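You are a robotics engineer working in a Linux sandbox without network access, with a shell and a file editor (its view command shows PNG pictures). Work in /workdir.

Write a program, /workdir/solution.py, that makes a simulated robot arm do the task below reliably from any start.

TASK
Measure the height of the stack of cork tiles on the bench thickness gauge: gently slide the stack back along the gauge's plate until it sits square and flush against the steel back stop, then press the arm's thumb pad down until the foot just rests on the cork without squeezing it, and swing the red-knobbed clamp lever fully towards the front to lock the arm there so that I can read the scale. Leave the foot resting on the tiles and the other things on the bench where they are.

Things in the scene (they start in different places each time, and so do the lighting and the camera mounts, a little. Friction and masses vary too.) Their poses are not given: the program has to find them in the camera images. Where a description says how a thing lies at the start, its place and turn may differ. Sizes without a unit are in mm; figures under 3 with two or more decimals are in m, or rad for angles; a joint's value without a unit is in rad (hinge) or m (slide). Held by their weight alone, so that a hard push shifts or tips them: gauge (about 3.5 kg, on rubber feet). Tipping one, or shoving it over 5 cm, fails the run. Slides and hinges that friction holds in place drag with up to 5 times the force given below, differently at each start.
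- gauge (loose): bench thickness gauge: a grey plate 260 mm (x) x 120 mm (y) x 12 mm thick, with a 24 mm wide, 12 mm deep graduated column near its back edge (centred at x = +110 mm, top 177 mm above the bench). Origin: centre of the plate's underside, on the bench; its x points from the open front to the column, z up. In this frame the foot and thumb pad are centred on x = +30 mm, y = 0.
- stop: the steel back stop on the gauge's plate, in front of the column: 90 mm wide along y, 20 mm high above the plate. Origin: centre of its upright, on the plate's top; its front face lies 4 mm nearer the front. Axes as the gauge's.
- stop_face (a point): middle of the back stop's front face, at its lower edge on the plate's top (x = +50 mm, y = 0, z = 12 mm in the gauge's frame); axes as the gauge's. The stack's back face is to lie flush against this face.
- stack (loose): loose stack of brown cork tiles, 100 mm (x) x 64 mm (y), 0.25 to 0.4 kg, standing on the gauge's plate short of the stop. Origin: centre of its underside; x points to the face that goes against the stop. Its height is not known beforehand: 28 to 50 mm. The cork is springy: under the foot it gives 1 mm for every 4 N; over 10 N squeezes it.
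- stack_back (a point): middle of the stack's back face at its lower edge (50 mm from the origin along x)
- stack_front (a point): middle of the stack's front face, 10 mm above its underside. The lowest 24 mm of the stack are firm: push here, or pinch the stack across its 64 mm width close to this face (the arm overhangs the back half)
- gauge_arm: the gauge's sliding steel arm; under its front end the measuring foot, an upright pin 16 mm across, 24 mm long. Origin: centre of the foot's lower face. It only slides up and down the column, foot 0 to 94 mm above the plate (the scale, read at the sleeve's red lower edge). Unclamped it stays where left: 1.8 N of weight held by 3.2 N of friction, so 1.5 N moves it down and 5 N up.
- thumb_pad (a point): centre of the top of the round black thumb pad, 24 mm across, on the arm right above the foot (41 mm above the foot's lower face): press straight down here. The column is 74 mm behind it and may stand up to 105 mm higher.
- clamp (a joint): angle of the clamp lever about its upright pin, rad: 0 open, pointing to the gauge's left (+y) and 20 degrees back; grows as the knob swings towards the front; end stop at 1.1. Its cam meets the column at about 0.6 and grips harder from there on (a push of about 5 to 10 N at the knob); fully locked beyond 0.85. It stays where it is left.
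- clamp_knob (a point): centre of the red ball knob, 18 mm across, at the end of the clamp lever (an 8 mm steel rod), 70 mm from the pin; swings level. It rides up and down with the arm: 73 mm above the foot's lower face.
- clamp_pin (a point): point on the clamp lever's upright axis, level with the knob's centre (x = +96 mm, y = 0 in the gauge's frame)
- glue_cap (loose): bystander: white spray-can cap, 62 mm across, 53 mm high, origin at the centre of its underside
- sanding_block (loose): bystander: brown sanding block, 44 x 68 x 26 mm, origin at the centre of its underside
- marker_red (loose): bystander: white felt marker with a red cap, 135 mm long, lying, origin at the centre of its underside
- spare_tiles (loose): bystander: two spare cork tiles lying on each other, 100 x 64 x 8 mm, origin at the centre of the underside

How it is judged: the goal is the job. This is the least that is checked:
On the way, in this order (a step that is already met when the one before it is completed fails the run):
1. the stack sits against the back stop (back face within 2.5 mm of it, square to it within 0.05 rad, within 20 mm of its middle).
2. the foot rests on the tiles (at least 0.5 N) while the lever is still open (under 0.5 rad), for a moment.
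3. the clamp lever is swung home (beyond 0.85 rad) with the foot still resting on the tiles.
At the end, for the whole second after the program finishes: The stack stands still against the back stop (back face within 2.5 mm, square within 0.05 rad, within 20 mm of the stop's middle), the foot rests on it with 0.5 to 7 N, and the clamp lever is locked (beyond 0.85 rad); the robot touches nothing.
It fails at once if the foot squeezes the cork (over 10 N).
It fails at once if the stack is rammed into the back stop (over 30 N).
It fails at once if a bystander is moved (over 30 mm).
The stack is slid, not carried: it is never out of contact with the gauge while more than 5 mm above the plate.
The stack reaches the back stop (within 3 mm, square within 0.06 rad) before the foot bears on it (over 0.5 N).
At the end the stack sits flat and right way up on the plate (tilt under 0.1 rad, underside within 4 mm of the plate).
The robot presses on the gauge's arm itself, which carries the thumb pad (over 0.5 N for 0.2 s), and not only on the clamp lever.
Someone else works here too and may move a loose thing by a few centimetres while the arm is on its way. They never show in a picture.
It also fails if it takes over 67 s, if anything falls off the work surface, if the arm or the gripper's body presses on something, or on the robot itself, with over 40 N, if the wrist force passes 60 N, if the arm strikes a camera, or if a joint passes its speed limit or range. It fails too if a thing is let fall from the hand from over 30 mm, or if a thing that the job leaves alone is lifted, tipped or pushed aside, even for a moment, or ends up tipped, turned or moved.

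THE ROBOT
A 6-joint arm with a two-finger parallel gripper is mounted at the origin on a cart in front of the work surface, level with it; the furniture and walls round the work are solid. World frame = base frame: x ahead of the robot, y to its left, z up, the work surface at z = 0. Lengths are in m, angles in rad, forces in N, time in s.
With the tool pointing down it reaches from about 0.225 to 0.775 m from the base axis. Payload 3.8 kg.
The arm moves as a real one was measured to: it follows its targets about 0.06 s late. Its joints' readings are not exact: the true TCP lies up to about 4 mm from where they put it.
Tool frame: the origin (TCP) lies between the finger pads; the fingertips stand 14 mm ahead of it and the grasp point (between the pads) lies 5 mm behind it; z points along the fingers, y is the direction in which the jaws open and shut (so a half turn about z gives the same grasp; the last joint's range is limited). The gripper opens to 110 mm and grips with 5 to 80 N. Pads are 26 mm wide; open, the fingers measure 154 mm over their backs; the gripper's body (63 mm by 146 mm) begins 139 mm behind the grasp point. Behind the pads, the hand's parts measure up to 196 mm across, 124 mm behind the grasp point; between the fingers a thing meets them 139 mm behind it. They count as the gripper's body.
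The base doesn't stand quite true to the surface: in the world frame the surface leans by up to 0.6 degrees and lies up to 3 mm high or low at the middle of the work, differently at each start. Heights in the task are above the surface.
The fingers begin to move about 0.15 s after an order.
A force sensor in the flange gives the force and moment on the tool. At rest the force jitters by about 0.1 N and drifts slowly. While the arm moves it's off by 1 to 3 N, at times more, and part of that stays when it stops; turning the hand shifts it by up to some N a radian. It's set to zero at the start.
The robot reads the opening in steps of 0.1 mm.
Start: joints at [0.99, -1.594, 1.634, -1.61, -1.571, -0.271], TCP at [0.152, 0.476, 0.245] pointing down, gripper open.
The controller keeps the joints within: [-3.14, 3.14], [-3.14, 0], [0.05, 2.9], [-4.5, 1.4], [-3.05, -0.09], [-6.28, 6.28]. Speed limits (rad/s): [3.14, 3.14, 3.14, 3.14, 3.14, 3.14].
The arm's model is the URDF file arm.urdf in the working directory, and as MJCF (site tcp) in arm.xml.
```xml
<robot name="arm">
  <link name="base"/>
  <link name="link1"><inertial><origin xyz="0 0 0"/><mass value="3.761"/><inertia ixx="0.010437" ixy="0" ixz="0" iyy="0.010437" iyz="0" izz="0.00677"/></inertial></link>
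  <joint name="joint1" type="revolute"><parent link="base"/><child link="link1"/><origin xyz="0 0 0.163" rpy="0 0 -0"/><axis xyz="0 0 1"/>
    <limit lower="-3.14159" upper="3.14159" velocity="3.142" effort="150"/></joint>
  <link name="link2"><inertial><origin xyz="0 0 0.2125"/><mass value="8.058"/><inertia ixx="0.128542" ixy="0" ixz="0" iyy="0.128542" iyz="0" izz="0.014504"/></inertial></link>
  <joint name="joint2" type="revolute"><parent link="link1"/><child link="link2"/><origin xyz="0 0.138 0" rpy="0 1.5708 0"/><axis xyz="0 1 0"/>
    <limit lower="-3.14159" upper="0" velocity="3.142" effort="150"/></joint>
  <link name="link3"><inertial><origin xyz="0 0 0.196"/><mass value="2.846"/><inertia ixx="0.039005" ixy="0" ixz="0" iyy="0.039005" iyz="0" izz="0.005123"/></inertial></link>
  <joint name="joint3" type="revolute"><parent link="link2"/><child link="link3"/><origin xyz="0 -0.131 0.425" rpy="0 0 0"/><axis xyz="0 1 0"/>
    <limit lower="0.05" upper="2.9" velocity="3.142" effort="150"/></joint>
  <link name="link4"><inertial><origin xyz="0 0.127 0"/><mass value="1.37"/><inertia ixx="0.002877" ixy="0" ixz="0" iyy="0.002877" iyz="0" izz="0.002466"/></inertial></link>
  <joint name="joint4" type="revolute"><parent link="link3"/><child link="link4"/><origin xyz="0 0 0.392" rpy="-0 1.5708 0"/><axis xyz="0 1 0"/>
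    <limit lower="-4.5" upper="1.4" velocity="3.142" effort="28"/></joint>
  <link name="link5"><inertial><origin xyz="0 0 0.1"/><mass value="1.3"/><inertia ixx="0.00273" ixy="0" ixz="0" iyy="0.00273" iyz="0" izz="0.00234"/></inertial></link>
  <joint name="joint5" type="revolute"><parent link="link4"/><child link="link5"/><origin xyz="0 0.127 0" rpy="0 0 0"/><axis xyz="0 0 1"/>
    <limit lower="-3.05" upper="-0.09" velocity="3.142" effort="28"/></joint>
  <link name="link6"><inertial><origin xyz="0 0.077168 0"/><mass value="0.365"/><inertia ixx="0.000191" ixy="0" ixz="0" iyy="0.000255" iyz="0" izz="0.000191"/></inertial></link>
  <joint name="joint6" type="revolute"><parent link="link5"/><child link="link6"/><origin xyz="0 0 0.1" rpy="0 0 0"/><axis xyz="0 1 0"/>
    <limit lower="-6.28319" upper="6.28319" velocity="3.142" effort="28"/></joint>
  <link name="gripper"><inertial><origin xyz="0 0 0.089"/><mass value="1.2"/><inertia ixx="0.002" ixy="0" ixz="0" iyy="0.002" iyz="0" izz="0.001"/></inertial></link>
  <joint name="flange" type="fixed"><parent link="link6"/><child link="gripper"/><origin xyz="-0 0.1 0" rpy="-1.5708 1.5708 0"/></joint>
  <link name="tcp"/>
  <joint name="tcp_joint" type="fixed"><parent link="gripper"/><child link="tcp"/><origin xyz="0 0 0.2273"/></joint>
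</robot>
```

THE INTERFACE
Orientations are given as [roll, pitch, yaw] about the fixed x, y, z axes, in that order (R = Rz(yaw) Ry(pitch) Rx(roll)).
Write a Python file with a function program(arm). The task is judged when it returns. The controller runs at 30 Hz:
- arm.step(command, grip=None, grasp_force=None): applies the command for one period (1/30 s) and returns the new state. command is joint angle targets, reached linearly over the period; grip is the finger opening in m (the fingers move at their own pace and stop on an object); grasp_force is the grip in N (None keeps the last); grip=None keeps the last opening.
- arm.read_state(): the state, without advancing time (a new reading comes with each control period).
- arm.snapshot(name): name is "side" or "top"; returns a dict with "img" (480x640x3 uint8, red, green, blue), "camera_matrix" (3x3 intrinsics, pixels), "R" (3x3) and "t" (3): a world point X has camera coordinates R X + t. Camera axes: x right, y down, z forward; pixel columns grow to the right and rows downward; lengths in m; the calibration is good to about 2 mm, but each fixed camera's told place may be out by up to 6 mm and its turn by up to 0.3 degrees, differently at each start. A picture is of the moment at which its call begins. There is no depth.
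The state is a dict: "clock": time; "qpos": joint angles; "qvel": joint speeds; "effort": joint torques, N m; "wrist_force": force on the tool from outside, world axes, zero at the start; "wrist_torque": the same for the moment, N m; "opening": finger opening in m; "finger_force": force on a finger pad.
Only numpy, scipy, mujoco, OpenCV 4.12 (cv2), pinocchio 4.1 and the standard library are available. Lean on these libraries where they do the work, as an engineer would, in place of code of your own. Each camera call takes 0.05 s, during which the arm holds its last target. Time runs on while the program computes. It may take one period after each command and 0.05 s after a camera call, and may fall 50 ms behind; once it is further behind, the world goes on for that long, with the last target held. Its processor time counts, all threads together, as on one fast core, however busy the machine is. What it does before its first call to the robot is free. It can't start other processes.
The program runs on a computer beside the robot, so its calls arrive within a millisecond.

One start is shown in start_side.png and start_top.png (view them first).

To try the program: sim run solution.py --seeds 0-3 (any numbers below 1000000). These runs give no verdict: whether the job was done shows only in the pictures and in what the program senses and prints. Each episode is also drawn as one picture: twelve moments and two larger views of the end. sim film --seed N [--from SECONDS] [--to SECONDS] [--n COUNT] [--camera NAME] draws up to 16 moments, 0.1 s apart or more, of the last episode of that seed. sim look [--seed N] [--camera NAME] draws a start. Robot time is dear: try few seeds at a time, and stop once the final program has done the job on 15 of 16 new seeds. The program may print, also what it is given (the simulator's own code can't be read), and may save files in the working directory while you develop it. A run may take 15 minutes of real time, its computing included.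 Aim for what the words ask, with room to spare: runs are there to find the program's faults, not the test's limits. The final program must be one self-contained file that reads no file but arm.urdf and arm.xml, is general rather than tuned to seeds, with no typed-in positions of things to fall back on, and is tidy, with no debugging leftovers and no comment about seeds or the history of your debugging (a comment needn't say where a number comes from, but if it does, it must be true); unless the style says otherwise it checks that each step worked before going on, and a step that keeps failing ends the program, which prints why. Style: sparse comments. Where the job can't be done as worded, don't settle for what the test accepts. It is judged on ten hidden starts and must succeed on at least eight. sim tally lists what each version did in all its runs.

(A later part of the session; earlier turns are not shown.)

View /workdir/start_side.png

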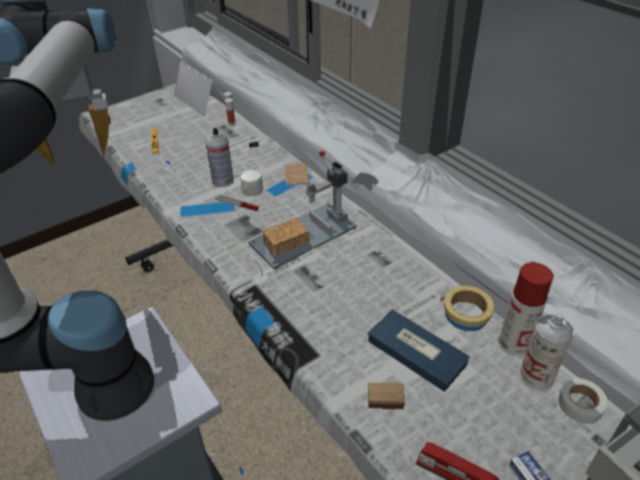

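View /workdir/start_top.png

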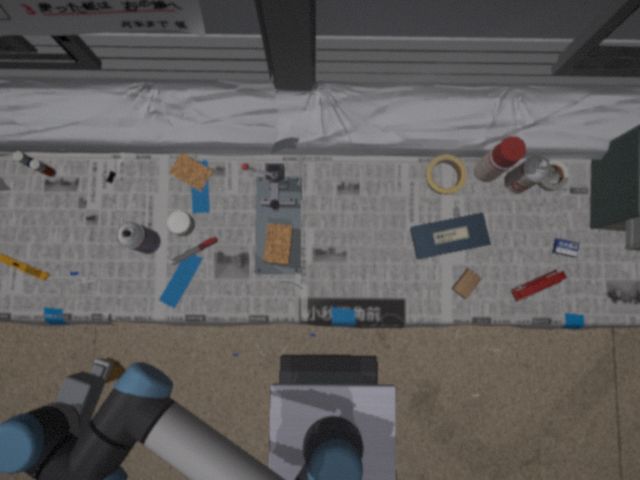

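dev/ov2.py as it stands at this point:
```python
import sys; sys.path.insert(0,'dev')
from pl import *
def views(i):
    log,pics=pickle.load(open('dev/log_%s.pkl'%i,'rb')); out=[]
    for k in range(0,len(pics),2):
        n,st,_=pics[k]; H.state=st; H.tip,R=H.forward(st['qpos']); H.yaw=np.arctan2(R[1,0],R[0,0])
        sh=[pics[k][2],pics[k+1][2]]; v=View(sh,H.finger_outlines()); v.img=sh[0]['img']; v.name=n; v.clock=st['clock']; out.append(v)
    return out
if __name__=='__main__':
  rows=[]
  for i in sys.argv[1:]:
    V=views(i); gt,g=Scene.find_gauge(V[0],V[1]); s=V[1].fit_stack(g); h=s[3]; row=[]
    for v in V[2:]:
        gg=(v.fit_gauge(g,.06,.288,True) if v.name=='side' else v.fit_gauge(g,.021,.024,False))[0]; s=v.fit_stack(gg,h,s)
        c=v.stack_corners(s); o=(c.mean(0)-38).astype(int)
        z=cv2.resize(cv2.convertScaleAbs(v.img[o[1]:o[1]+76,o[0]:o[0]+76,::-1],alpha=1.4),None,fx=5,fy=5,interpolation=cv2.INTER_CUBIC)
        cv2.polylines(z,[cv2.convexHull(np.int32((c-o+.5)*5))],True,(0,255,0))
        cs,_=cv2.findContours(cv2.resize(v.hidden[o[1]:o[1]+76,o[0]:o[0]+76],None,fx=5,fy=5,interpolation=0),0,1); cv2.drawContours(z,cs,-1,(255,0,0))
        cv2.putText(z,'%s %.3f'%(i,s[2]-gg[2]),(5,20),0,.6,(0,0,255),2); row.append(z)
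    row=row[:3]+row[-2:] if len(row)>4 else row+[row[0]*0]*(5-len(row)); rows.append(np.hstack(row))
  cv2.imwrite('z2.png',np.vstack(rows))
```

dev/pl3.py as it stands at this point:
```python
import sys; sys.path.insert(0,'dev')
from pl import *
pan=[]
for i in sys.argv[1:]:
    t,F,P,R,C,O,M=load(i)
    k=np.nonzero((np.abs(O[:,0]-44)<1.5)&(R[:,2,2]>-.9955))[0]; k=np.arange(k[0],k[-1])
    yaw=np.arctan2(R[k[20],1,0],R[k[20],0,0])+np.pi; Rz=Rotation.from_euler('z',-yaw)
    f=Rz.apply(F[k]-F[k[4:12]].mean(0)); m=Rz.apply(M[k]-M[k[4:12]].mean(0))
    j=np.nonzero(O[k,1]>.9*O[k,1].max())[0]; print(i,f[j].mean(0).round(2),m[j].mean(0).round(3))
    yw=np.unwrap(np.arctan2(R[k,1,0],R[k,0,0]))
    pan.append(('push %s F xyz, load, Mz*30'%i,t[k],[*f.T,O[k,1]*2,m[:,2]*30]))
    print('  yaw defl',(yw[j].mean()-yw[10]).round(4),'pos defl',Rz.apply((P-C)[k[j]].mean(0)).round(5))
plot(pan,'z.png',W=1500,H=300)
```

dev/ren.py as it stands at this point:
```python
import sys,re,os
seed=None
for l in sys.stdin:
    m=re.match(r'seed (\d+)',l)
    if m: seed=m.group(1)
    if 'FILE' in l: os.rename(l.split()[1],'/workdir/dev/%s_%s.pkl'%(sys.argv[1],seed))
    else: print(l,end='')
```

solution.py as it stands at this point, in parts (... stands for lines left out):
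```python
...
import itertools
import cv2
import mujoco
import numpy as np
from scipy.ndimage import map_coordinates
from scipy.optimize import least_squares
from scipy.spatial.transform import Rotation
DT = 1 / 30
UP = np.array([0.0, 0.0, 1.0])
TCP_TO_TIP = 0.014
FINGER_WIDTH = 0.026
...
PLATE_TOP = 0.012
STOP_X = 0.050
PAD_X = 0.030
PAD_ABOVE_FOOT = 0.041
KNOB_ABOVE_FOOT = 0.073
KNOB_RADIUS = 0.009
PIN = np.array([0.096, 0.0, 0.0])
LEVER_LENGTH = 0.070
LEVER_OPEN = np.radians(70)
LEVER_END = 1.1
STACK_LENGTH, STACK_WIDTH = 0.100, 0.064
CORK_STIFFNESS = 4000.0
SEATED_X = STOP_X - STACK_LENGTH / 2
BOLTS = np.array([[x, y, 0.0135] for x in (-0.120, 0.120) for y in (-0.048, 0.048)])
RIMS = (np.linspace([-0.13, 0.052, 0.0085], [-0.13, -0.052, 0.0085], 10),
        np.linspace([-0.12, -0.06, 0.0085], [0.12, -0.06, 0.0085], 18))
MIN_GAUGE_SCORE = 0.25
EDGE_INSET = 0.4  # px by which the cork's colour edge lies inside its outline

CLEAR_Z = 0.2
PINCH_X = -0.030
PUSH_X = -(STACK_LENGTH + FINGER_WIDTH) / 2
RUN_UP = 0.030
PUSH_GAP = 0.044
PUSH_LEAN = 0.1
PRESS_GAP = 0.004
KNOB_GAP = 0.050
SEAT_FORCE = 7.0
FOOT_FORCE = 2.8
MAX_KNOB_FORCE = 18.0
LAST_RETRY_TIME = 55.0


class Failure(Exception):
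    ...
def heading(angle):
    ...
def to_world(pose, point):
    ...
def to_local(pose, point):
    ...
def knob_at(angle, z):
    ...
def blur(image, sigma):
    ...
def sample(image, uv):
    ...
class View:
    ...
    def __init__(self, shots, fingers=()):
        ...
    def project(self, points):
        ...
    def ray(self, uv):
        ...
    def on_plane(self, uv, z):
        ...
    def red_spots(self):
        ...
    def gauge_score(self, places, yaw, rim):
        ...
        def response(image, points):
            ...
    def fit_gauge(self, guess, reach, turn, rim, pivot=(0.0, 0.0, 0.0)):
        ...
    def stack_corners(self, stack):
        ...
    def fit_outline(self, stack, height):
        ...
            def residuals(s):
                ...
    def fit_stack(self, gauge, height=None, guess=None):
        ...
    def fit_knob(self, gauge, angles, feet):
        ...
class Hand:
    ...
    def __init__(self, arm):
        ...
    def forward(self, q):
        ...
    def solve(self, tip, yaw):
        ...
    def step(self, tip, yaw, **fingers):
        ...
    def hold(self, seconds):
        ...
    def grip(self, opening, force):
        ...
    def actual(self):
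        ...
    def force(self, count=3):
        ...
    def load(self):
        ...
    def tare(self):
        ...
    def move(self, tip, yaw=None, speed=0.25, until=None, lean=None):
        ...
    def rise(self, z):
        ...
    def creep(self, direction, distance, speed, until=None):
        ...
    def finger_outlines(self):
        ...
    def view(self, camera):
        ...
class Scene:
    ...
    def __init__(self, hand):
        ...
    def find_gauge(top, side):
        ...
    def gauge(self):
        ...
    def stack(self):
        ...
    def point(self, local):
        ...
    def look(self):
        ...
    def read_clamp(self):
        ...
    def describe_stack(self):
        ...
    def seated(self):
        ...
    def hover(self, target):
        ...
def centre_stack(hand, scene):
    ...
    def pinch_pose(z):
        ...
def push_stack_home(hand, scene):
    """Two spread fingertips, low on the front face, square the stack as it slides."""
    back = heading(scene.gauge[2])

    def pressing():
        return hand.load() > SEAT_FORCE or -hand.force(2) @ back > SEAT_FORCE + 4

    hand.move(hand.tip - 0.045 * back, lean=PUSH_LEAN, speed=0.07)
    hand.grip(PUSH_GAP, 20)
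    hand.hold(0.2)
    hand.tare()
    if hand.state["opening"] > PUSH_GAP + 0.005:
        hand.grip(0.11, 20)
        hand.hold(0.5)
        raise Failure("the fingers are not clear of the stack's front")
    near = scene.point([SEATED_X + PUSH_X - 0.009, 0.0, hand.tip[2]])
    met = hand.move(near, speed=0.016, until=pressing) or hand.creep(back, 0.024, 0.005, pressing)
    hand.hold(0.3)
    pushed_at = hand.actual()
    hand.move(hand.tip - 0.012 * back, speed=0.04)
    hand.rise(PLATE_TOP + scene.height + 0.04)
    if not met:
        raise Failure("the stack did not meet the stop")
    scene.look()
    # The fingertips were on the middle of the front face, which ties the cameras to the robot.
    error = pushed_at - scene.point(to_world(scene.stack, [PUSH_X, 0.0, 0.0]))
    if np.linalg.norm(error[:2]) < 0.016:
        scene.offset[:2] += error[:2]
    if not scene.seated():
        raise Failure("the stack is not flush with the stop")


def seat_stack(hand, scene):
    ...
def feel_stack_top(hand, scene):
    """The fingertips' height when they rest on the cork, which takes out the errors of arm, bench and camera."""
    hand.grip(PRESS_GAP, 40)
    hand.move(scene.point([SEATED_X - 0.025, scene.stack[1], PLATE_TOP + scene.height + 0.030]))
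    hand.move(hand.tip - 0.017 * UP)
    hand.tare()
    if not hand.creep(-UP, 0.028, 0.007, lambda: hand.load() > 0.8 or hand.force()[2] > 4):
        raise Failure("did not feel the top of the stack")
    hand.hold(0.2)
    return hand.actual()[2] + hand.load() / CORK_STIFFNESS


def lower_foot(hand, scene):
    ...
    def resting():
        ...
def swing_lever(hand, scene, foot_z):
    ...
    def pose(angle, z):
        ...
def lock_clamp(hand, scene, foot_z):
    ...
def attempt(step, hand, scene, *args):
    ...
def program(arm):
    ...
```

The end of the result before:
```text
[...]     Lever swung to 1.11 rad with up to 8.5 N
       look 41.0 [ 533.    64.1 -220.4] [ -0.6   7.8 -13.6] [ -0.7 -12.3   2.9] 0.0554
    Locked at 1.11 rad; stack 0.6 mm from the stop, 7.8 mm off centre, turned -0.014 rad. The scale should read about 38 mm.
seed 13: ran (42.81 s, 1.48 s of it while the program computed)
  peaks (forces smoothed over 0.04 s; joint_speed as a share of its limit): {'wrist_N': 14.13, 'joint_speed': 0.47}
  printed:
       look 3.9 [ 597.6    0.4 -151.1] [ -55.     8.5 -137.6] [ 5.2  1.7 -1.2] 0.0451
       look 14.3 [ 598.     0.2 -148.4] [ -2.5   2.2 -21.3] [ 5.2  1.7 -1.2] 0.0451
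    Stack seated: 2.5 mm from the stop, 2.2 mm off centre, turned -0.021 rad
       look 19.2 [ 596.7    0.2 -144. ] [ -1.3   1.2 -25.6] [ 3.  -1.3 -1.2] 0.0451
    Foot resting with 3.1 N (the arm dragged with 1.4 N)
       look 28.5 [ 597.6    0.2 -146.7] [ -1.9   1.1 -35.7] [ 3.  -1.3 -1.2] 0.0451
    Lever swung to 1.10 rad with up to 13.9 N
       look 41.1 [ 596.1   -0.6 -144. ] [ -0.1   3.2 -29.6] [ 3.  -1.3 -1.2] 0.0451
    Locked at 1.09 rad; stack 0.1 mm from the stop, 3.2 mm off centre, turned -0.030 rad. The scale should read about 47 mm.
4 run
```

```bash
cd /workdir; cat > dev/endtop.py <<'E'
import sys; sys.path.insert(0,'dev')
from ov2 import *
rows=[]
for i in sys.argv[1:]:
    V=views(i); gt,g=Scene.find_gauge(V[0],V[1]); h=V[1].fit_stack(g)[3]; v=V[-1]; g=v.fit_gauge(gt,.009,.024,False)[0]; s=v.fit_stack(g,h)
    gx,gy=np.meshgrid(np.arange(-.075,.085,.00033),np.arange(.07,-.07,-.00033))
    uv=v.project(to_world(g,np.c_[gx.ravel(),gy.ravel(),gx.ravel()*0+.012+h])).reshape(*gx.shape,2).astype('f4')
    im=cv2.convertScaleAbs(cv2.remap(v.img[...,::-1].copy(),uv[...,0],uv[...,1],cv2.INTER_CUBIC),alpha=1.4); w=cv2.remap(v.warm,uv[...,0],uv[...,1],cv2.INTER_CUBIC)
    y0=to_local(g,[*s[:2],0])[1]; P=lambda x,y:(int((x+.075)/.00033),int((.07-y)/.00033))
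    cv2.rectangle(im,P(-.05,y0+.032),P(.05,y0-.032),(0,255,0))
    dy=np.gradient(w,axis=0); dx=np.gradient(w,axis=1); c=np.arange(P(-.043,0)[0],P(.043,0)[0]); r=np.arange(P(0,y0+.026)[1],P(0,y0-.026)[1])
    def cen(a): a=np.maximum(a-.4*a.max(0),0); return (a*np.arange(len(a))[:,None]).sum(0)/a.sum(0)
    print(i,'h %.3f fit %.3f'%(h,s[2]-g[2]),'left %.3f right %.3f front %.3f'%(-np.polyfit(c,cen(dy[:,c]),1)[0],-np.polyfit(c,cen(-dy[:,c]),1)[0],np.polyfit(r,cen(dx[r,:150].T),1)[0]))
    rows.append(im)
cv2.imwrite('z.png',np.vstack([np.hstack(rows[:4]),np.hstack(rows[4:8])]))
E
python3 dev/endtop.py 1 2 3 4 5 7 10 13; python3 dev/pl3.py 4 7 10 13 | grep -v yaw;  python3 dev/endtop.py 1 2 3 4 5 7 10 13 >/dev/null
```

View /workdir/z.png

```text
1 h 0.039 fit -0.022 left -0.236 right 0.082 front -0.022
2 h 0.035 fit -0.003 left -0.012 right 0.331 front 0.002
3 h 0.042 fit -0.017 left -0.241 right 0.249 front -0.021
4 h 0.047 fit -0.012 left -0.151 right 0.207 front -0.017
5 h 0.028 fit -0.028 left -0.234 right 0.118 front -0.023
7 h 0.044 fit -0.011 left -0.221 right 0.271 front -0.018
10 h 0.038 fit -0.012 left -0.289 right 0.134 front -0.014
13 h 0.047 fit -0.019 left -0.210 right 0.178 front -0.028
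4 [-9.   -0.76  4.35] [-0.409  2.72  -0.031]
7 [-8.07 -1.29  4.52] [-0.365  2.463 -0.032]
10 [-8.52 -0.63  3.77] [-0.369  2.535 -0.01 ]
13 [-9.54 -1.28  4.57] [-0.29   2.721 -0.027]
```

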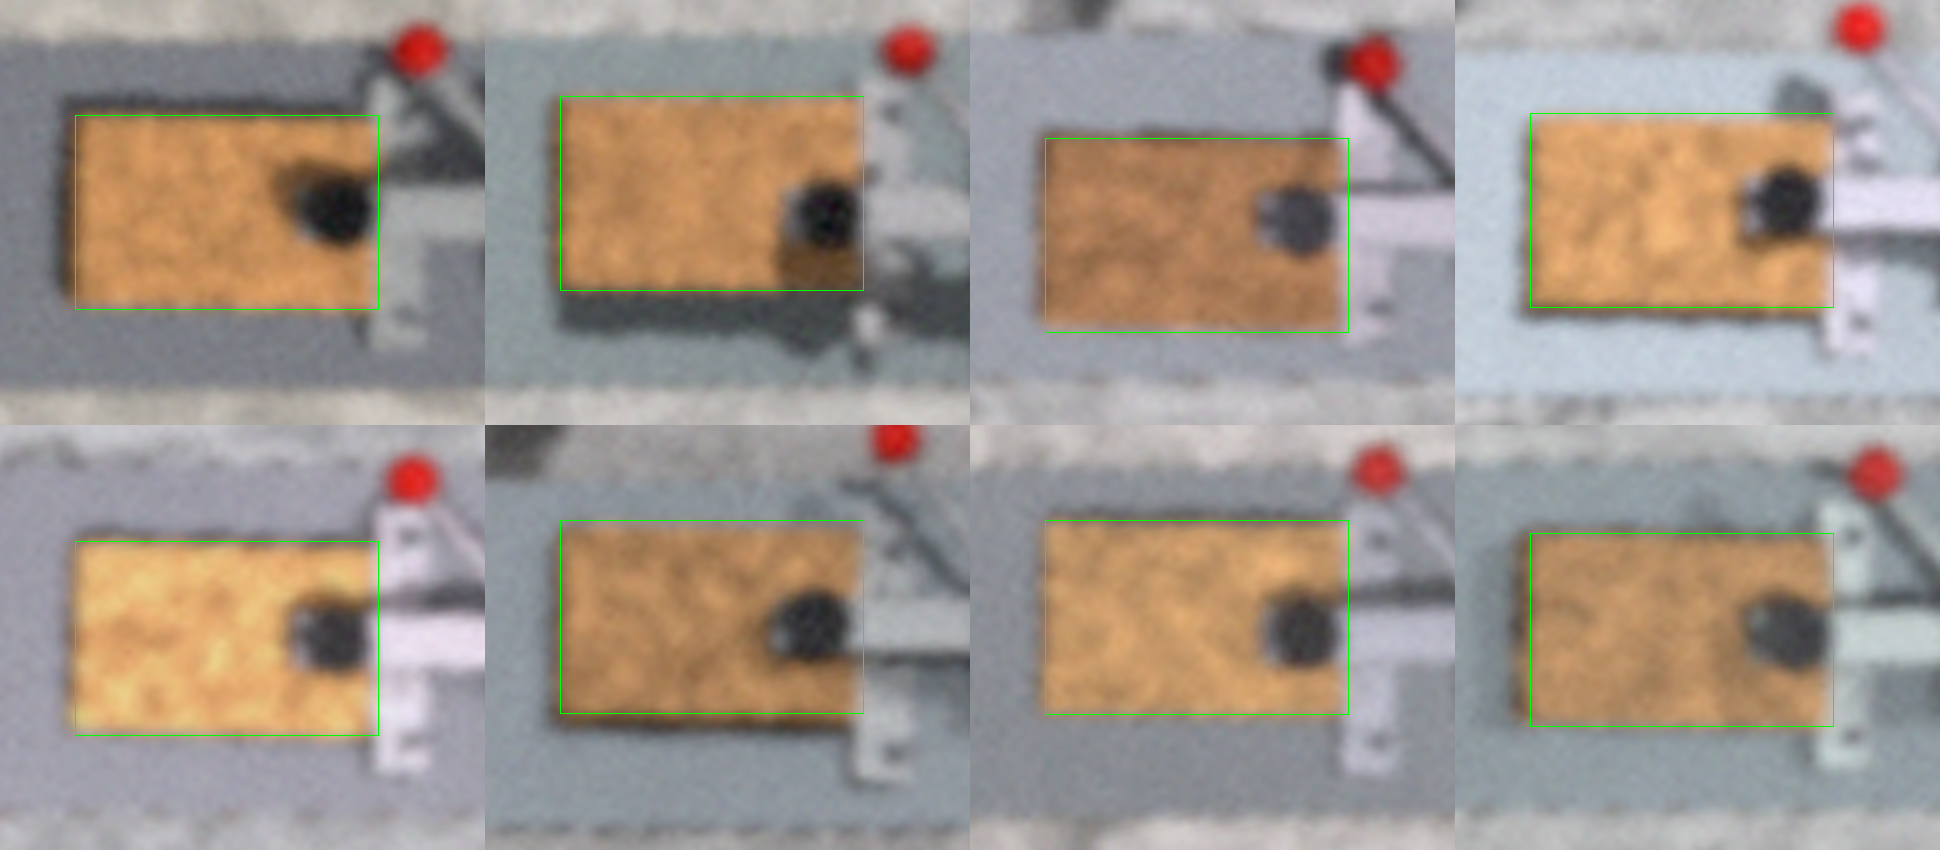

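```bash
cd /workdir; cat solution.py > dev/skew.py; cat >> dev/skew.py <<'E'

def program(arm):
    np.set_printoptions(precision=3, suppress=True)
    hand = Hand(arm); scene = Scene(hand)
    for d in (0.0, 0.04, -0.04, 0.02, -0.02):
        centre_stack(hand, scene)
        back = heading(scene.gauge[2]); Rz = Rotation.from_euler('z', -scene.gauge[2])
        hand.move(hand.tip - 0.045 * back, hand.yaw + d, lean=PUSH_LEAN, speed=0.07); hand.grip(PUSH_GAP, 20); hand.hold(.2)
        hand.move(scene.point([SEATED_X + PUSH_X - 0.009, 0.0, hand.tip[2]]), speed=0.025)
        rec = []
        def u():
            rec.append([hand.load(), *Rz.apply(hand.state['wrist_force']), Rz.apply(hand.state['wrist_torque'])[2]]); return hand.load() > 7
        hand.creep(back, .024, .004, u)
        for _ in range(8): hand.hold(DT); u()
        r = np.array(rec); k = np.argmax(r[:, 0] > r[5, 0] + .4); b = r[k - 10:k - 2].mean(0)
        print('delta', d, 'ramp steps', len(r) - 8 - k, 'end', r[-6:].mean(0) - b, 'Mz', (r[k:-8:2, 4] - b[4]))
        hand.move(hand.tip - 0.012 * back, speed=0.04); hand.rise(.19); scene.look(); print('   ', scene.describe_stack())
E
sim run dev/skew.py --seeds 5
```

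```text
seed 5: ran (59.02 s, 1.28 s of it while the program computed)
  peaks (forces smoothed over 0.04 s; joint_speed as a share of its limit): {'wrist_N': 9.98, 'joint_speed': 0.34}
  printed:
    delta 0.0 ramp steps 9 end [ 7.074 -7.234 -0.935  4.532 -0.031] Mz [-0.014 -0.024 -0.026 -0.02  -0.032]
        1.5 mm from the stop, 1.6 mm off centre, turned -0.003 rad
    delta 0.04 ramp steps 9 end [ 6.739 -6.788  0.05   4.207  0.008] Mz [-0.009  0.012  0.013  0.007  0.014]
        1.4 mm from the stop, 4.1 mm off centre, turned 0.040 rad
    delta -0.04 ramp steps 10 end [ 7.26  -7.208 -0.408  5.067 -0.022] Mz [-0.009 -0.01  -0.01  -0.01  -0.021]
        2.6 mm from the stop, 0.2 mm off centre, turned -0.042 rad
    delta 0.02 ramp steps 8 end [ 6.809 -7.095 -0.162  4.432 -0.005] Mz [-0.009 -0.009 -0.004 -0.006]
        0.9 mm from the stop, 2.9 mm off centre, turned 0.015 rad
    delta -0.02 ramp steps 9 end [ 6.535 -6.749 -0.93   3.985 -0.035] Mz [-0.01  -0.021 -0.014 -0.008 -0.016]
        2.0 mm from the stop, 0.8 mm off centre, turned -0.023 rad
seed 5 drawn, picture: /workdir/pics/film_34_5.png
1 run
```

```bash
cd /workdir; cat solution.py > dev/skew.py; cat >> dev/skew.py <<'E'

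def program(arm):
    import pickle, os
    np.set_printoptions(precision=4, suppress=True)
    hand = Hand(arm); scene = Scene(hand); keep = []
    def measure(tag):
        t, y = hand.tip, hand.yaw
        if tag != 'start': hand.rise(CLEAR_Z); t = hand.tip; hand.move(*hand.home, speed=0.35); hand.hold(.2)
        out = []
        for n in ('top', 'side'):
            sh = [arm.snapshot(n) for _ in range(3)]; keep.append(sh); v = View(sh)
            g = v.fit_gauge(scene.seen, .021, .024, n == 'side')[0]; s = v.fit_stack(g, scene.height)
            out += [n, 'gauge', g, 'stack', to_local(g, [*s[:2], 0])[:2], round(s[2] - g[2], 4)]
        print(tag, *out, 'hand', round(y + np.pi, 4))
        if tag not in ('start', 'lever'): hand.move(t, y, speed=.35)
    measure('start'); seat_stack(hand, scene); measure('seat')
    z = lower_foot(hand, scene); measure('press')
    swing_lever(hand, scene, z); measure('lever')
    f = '/workdir/dev/tmp_%d.pkl' % os.getpid(); pickle.dump(keep, open(f, 'wb')); print('FILE', f)
E
sim run dev/skew.py --seeds 5,13 | python3 dev/ren.py skew
```

```text
seed 5: ran (51.78 s, 0.68 s of it while the program computed)
  peaks (forces smoothed over 0.04 s; joint_speed as a share of its limit): {'wrist_N': 10.17, 'joint_speed': 0.58}
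  printed:
    start top gauge [ 0.54    0.013  -0.1378] stack [-0.0545 -0.0023] -0.1338 side gauge [ 0.5401  0.015  -0.1298] stack [-0.0541  0.0001] -0.1442 hand 1.261
    Stack seated: 2.1 mm from the stop, 2.5 mm off centre, turned -0.019 rad
    seat top gauge [ 0.5401  0.0127 -0.1351] stack [-0.0007  0.0007] -0.0202 side gauge [ 0.5401  0.015  -0.1298] stack [0.0001 0.0025] -0.0238 hand -0.1376
    Foot resting with 3.1 N (the arm dragged with 1.4 N)
    press top gauge [ 0.5398  0.014  -0.1289] stack [-0.0003 -0.0006] -0.0286 side gauge [ 0.5401  0.015  -0.1298] stack [0.0001 0.0022] -0.0235 hand -0.1314
    Lever swung to 1.10 rad with up to 9.6 N
    lever top gauge [ 0.54    0.014  -0.1289] stack [-0.0004 -0.0007] -0.0261 side gauge [ 0.5401  0.015  -0.1298] stack [0.0002 0.0021] -0.0229 hand 2.0884
seed 13: ran (51.68 s, 0.95 s of it while the program computed)
  peaks (forces smoothed over 0.04 s; joint_speed as a share of its limit): {'wrist_N': 13.55, 'joint_speed': 0.54}
  printed:
    start top gauge [ 0.6046  0.0018 -0.1467] stack [-0.0539  0.009 ] -0.1448 side gauge [ 0.5961 -0.0006 -0.144 ] stack [-0.0532  0.0109] -0.1629 hand 1.261
    Stack seated: 2.5 mm from the stop, 2.0 mm off centre, turned -0.020 rad
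    seat top gauge [ 0.6047  0.0018 -0.1467] stack [0.0002 0.0023] -0.0201 side gauge [ 0.5961 -0.0006 -0.144 ] stack [-0.0001  0.0033] -0.0287 hand -0.1523
    Foot resting with 3.0 N (the arm dragged with 1.4 N)
    press top gauge [ 0.6046  0.0019 -0.1467] stack [0.0002 0.0023] -0.0204 side gauge [ 0.5959 -0.0006 -0.1422] stack [0.     0.0029] -0.0332 hand -0.1496
    Lever swung to 1.10 rad with up to 13.3 N
    lever top gauge [ 0.6045  0.0019 -0.1458] stack [0.0004 0.0023] -0.0196 side gauge [ 0.5961 -0.0006 -0.144 ] stack [-0.0001  0.0029] -0.0329 hand 2.1111
seed 5 drawn, picture: /workdir/pics/film_36_5.png
seed 13 drawn, picture: /workdir/pics/film_36_13.png
2 run
```

```bash
cd /workdir; python3 - <<'E'
s=open('solution.py').read()
s=s.replace("PUSH_LEAN = 0.1\n","PUSH_LEAN = 0.1\nPUSH_TRIM = 0.016  # a pushed stack lies turned by this much clockwise of the hand, as measured\n")
s=s.replace("hand.move(hand.tip - 0.045 * back, lean=PUSH_LEAN, speed=0.07)","hand.move(hand.tip - 0.045 * back, hand.yaw + PUSH_TRIM, speed=0.07, lean=PUSH_LEAN)")
s=s.replace("hand.rise(PLATE_TOP + scene.height + 0.04)","hand.rise(PLATE_TOP + scene.height + 0.07)")
s=s.replace("    hand.move(hand.tip - 0.017 * UP)\n","    hand.move(hand.tip - 0.017 * UP, scene.gauge[2] - np.pi)\n")
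open('solution.py','w').write(s)
import pickle,cv2,numpy as np
o=[]
for i in (0,1,2,3,4,5,7,10,13):
    _,p=pickle.load(open('dev/log_%d.pkl'%i,'rb')); t=[x[2]['img'] for x in p if x[0]=='top']
    o.append(cv2.convertScaleAbs(cv2.absdiff(cv2.blur(t[0],(3,3)),cv2.blur(t[-1],(3,3)))[130:340],alpha=4))
cv2.imwrite('z.png',np.vstack([np.hstack(o[k:k+3]) for k in (0,3,6)])[...,::-1])
E
cat solution.py > dev/stale.py; cat >> dev/stale.py <<'E'

_init = Scene.__init__
def init(self, hand):
    _init(self, hand)
    r = np.random.default_rng(int(self.height * 1e6)); a = r.uniform(0, 6.28)
    d = np.r_[0.035 * np.cos(a), 0.035 * np.sin(a), r.choice([-.15, .15])]
    self.seen = self.seen + d; self.seen_stack = self.seen_stack + np.r_[d, 0]; print('stale by', d.round(3))
Scene.__init__ = init
_rc = Scene.read_clamp
def rc(self):
    _rc(self); v = self.hand.view('top'); g = v.fit_gauge(self.gauge, .018, .024, False)[0]; s = v.fit_stack(g, self.height)
    print('top view', to_local(g, [*s[:2], 0]).round(4), round(s[2] - g[2], 3), 'foot-height', round(self.foot - self.height, 4))
Scene.read_clamp = rc
E
sim run dev/stale.py --seeds 9,11,12 | grep -v drawn
```

View /workdir/z.png

```text
seed 9: ran (42.37 s, 1.03 s of it while the program computed)
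  peaks (forces smoothed over 0.04 s; joint_speed as a share of its limit): {'wrist_N': 12.26, 'joint_speed': 0.57}
  printed:
    stale by [-0.028 -0.021  0.15 ]
    The gauge has moved by 35 mm
    Stack seated: 0.4 mm from the stop, 2.0 mm off centre, turned -0.005 rad
    Foot resting with 3.3 N (the arm dragged with 1.4 N)
    Lever swung to 1.11 rad with up to 12.0 N
    top view [0.0004 0.002  0.    ] -0.003 foot-height 0.0017
    Locked at 1.08 rad; stack 0.3 mm from the stop, 2.1 mm off centre, turned 0.000 rad. The scale should read about 27 mm.
seed 11: ran (44.19 s, 0.99 s of it while the program computed)
  peaks (forces smoothed over 0.04 s; joint_speed as a share of its limit): {'wrist_N': 13.22, 'joint_speed': 0.48}
  printed:
    stale by [ 0.019 -0.03  -0.15 ]
    The gauge has moved by 35 mm
    Stack seated: 0.3 mm from the stop, 0.4 mm off centre, turned -0.001 rad
    Foot resting with 3.0 N (the arm dragged with 1.4 N)
    Lever swung to 1.14 rad with up to 12.8 N
    top view [ 0.0007 -0.0005  0.    ] 0.011 foot-height 0.0023
    Locked at 1.09 rad; stack 0.5 mm from the stop, -0.1 mm off centre, turned -0.004 rad. The scale should read about 48 mm.
seed 12: ran (41.22 s, 1.12 s of it while the program computed)
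  peaks (forces smoothed over 0.04 s; joint_speed as a share of its limit): {'wrist_N': 9.7, 'joint_speed': 0.53}
  printed:
    stale by [-0.035  0.004  0.15 ]
    The gauge has moved by 36 mm
    Stack seated: 1.5 mm from the stop, 8.0 mm off centre, turned -0.009 rad
    Foot resting with 3.0 N (the arm dragged with 1.4 N)
    Lever swung to 1.10 rad with up to 9.5 N
    top view [-0.0001  0.006   0.    ] 0.01 foot-height 0.0043
    Locked at 1.08 rad; stack -0.3 mm from the stop, 8.4 mm off centre, turned -0.014 rad. The scale should read about 46 mm.
3 run
```

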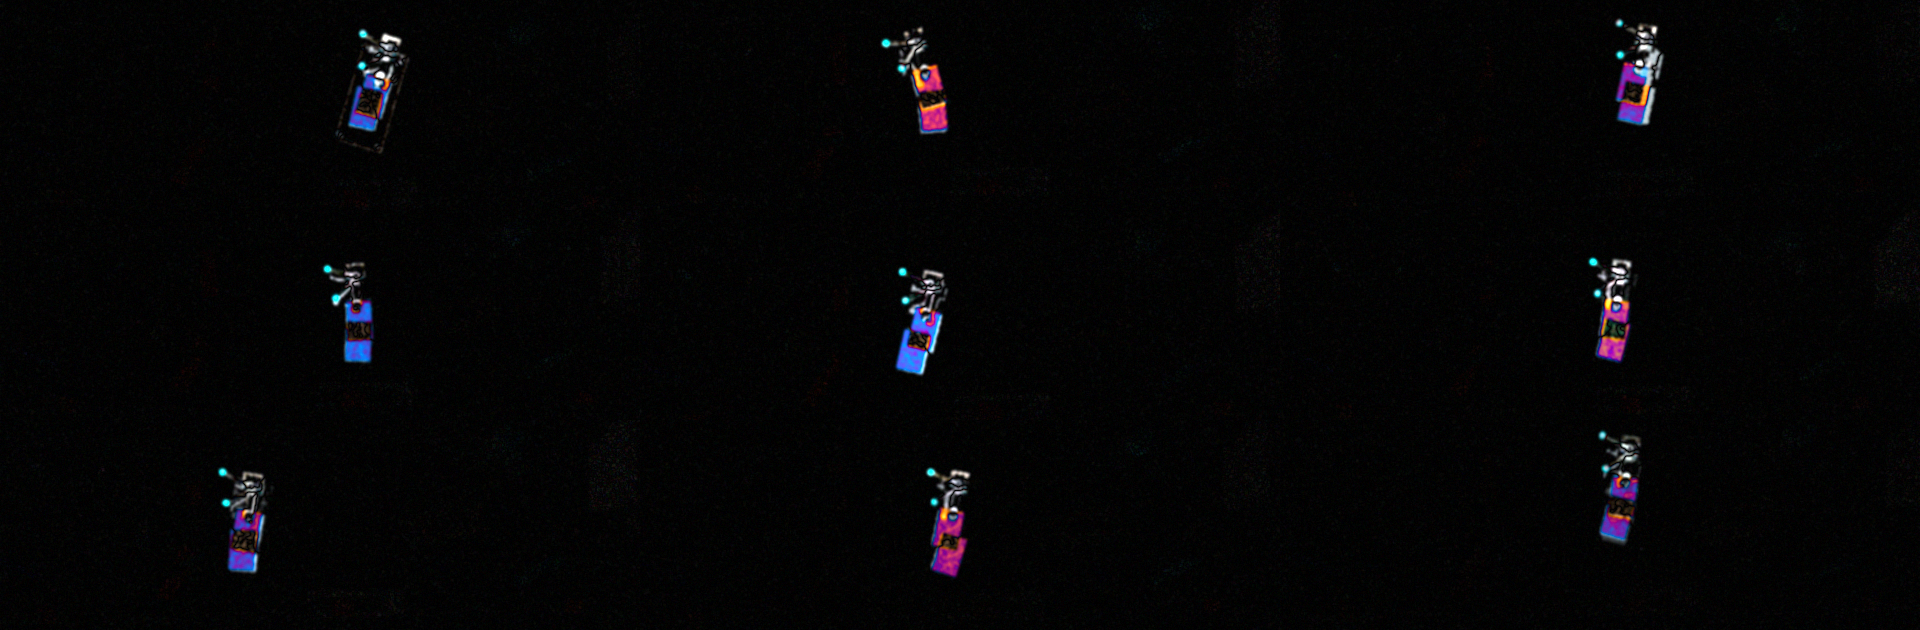

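```bash
cd /workdir; cat solution.py > dev/lift.py; cat >> dev/lift.py <<'E'

def program(arm):
    hand = Hand(arm); scene = Scene(hand); seat_stack(hand, scene); z = lower_foot(hand, scene)
    p = scene.point([PAD_X, 0, CLEAR_Z]); y = scene.gauge[2] - np.pi
    def probe():
        hand.grip(PRESS_GAP, 40); hand.move(p, y); hand.move(np.append(p[:2], z + PAD_ABOVE_FOOT + .003), speed=.1); hand.hold(.2)
        hand.creep(-UP, .005, .0015, lambda: hand.load() > .8); hand.hold(.2); r = hand.actual()[2], hand.load(); hand.rise(CLEAR_Z); return r
    a = probe(); swing_lever(hand, scene, z); b = probe()
    print('pad before (mm rel. to press, N)', (a[0] - z - PAD_ABOVE_FOOT) * 1e3, a[1], 'after', (b[0] - z - PAD_ABOVE_FOOT) * 1e3, b[1])
E
cat solution.py > dev/fault.py; cat >> dev/fault.py <<'E'

_push, _swing, calls = push_stack_home, swing_lever, {'p': 0, 's': 0}
def push_stack_home(hand, scene):
    global PUSH_TRIM
    calls['p'] += 1; PUSH_TRIM = 0.11 if calls['p'] == 1 and scene.height > .04 else 0.016; _push(hand, scene)
def swing_lever(hand, scene, z):
    global LEVER_END
    calls['s'] += 1; LEVER_END = 0.6 if calls['s'] == 1 and scene.height < .04 else 1.1; _swing(hand, scene, z); LEVER_END = 1.1
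E
sim run dev/lift.py --seeds 13,8 | grep -v drawn; sim run dev/fault.py --seeds 6,14 | grep -v drawn
```

```text
seed 13: ran (50.18 s, 0.94 s of it while the program computed)
  peaks (forces smoothed over 0.04 s; joint_speed as a share of its limit): {'wrist_N': 12.01, 'joint_speed': 0.51}
  printed:
    Stack seated: 1.9 mm from the stop, 2.7 mm off centre, turned -0.003 rad
    Foot resting with 3.1 N (the arm dragged with 1.4 N)
    Lever swung to 1.11 rad with up to 11.5 N
    pad before (mm rel. to press, N) 0.35369665742984724 1.1650932859629393 after 0.2970842700072557 1.1050915718078613
seed 8: ran (50.52 s, 0.68 s of it while the program computed)
  peaks (forces smoothed over 0.04 s; joint_speed as a share of its limit): {'wrist_N': 10.91, 'joint_speed': 0.5}
  printed:
    Stack seated: 1.0 mm from the stop, -5.4 mm off centre, turned 0.000 rad
    Foot resting with 3.1 N (the arm dragged with 1.4 N)
    Lever swung to 1.14 rad with up to 9.0 N
    pad before (mm rel. to press, N) 0.33174731904883625 1.1491445219144225 after 0.2287849345531806 1.1431132885627449
2 run
seed 6: ran (52.64 s, 1.14 s of it while the program computed)
  peaks (forces smoothed over 0.04 s; joint_speed as a share of its limit): {'wrist_N': 10.09, 'joint_speed': 0.53}
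  printed:
    Trying again: the stack is not flush with the stop
    Stack seated: 0.2 mm from the stop, 1.2 mm off centre, turned 0.001 rad
    Foot resting with 3.0 N (the arm dragged with 1.4 N)
    Lever swung to 1.13 rad with up to 10.0 N
    Locked at 1.08 rad; stack -0.7 mm from the stop, 1.0 mm off centre, turned -0.002 rad. The scale should read about 42 mm.
seed 14: ran (51.21 s, 1.18 s of it while the program computed)
  peaks (forces smoothed over 0.04 s; joint_speed as a share of its limit): {'wrist_N': 12.66, 'joint_speed': 0.64}
  printed:
    Stack seated: 1.3 mm from the stop, 2.9 mm off centre, turned -0.001 rad
    Foot resting with 3.1 N (the arm dragged with 1.4 N)
    Lever swung to 0.75 rad with up to 7.4 N
    Trying again: the lever stands at only 0.70 rad
    Lever swung to 1.14 rad with up to 12.7 N
    Locked at 1.10 rad; stack 0.6 mm from the stop, 3.7 mm off centre, turned 0.009 rad. The scale should read about 37 mm.
2 run
```

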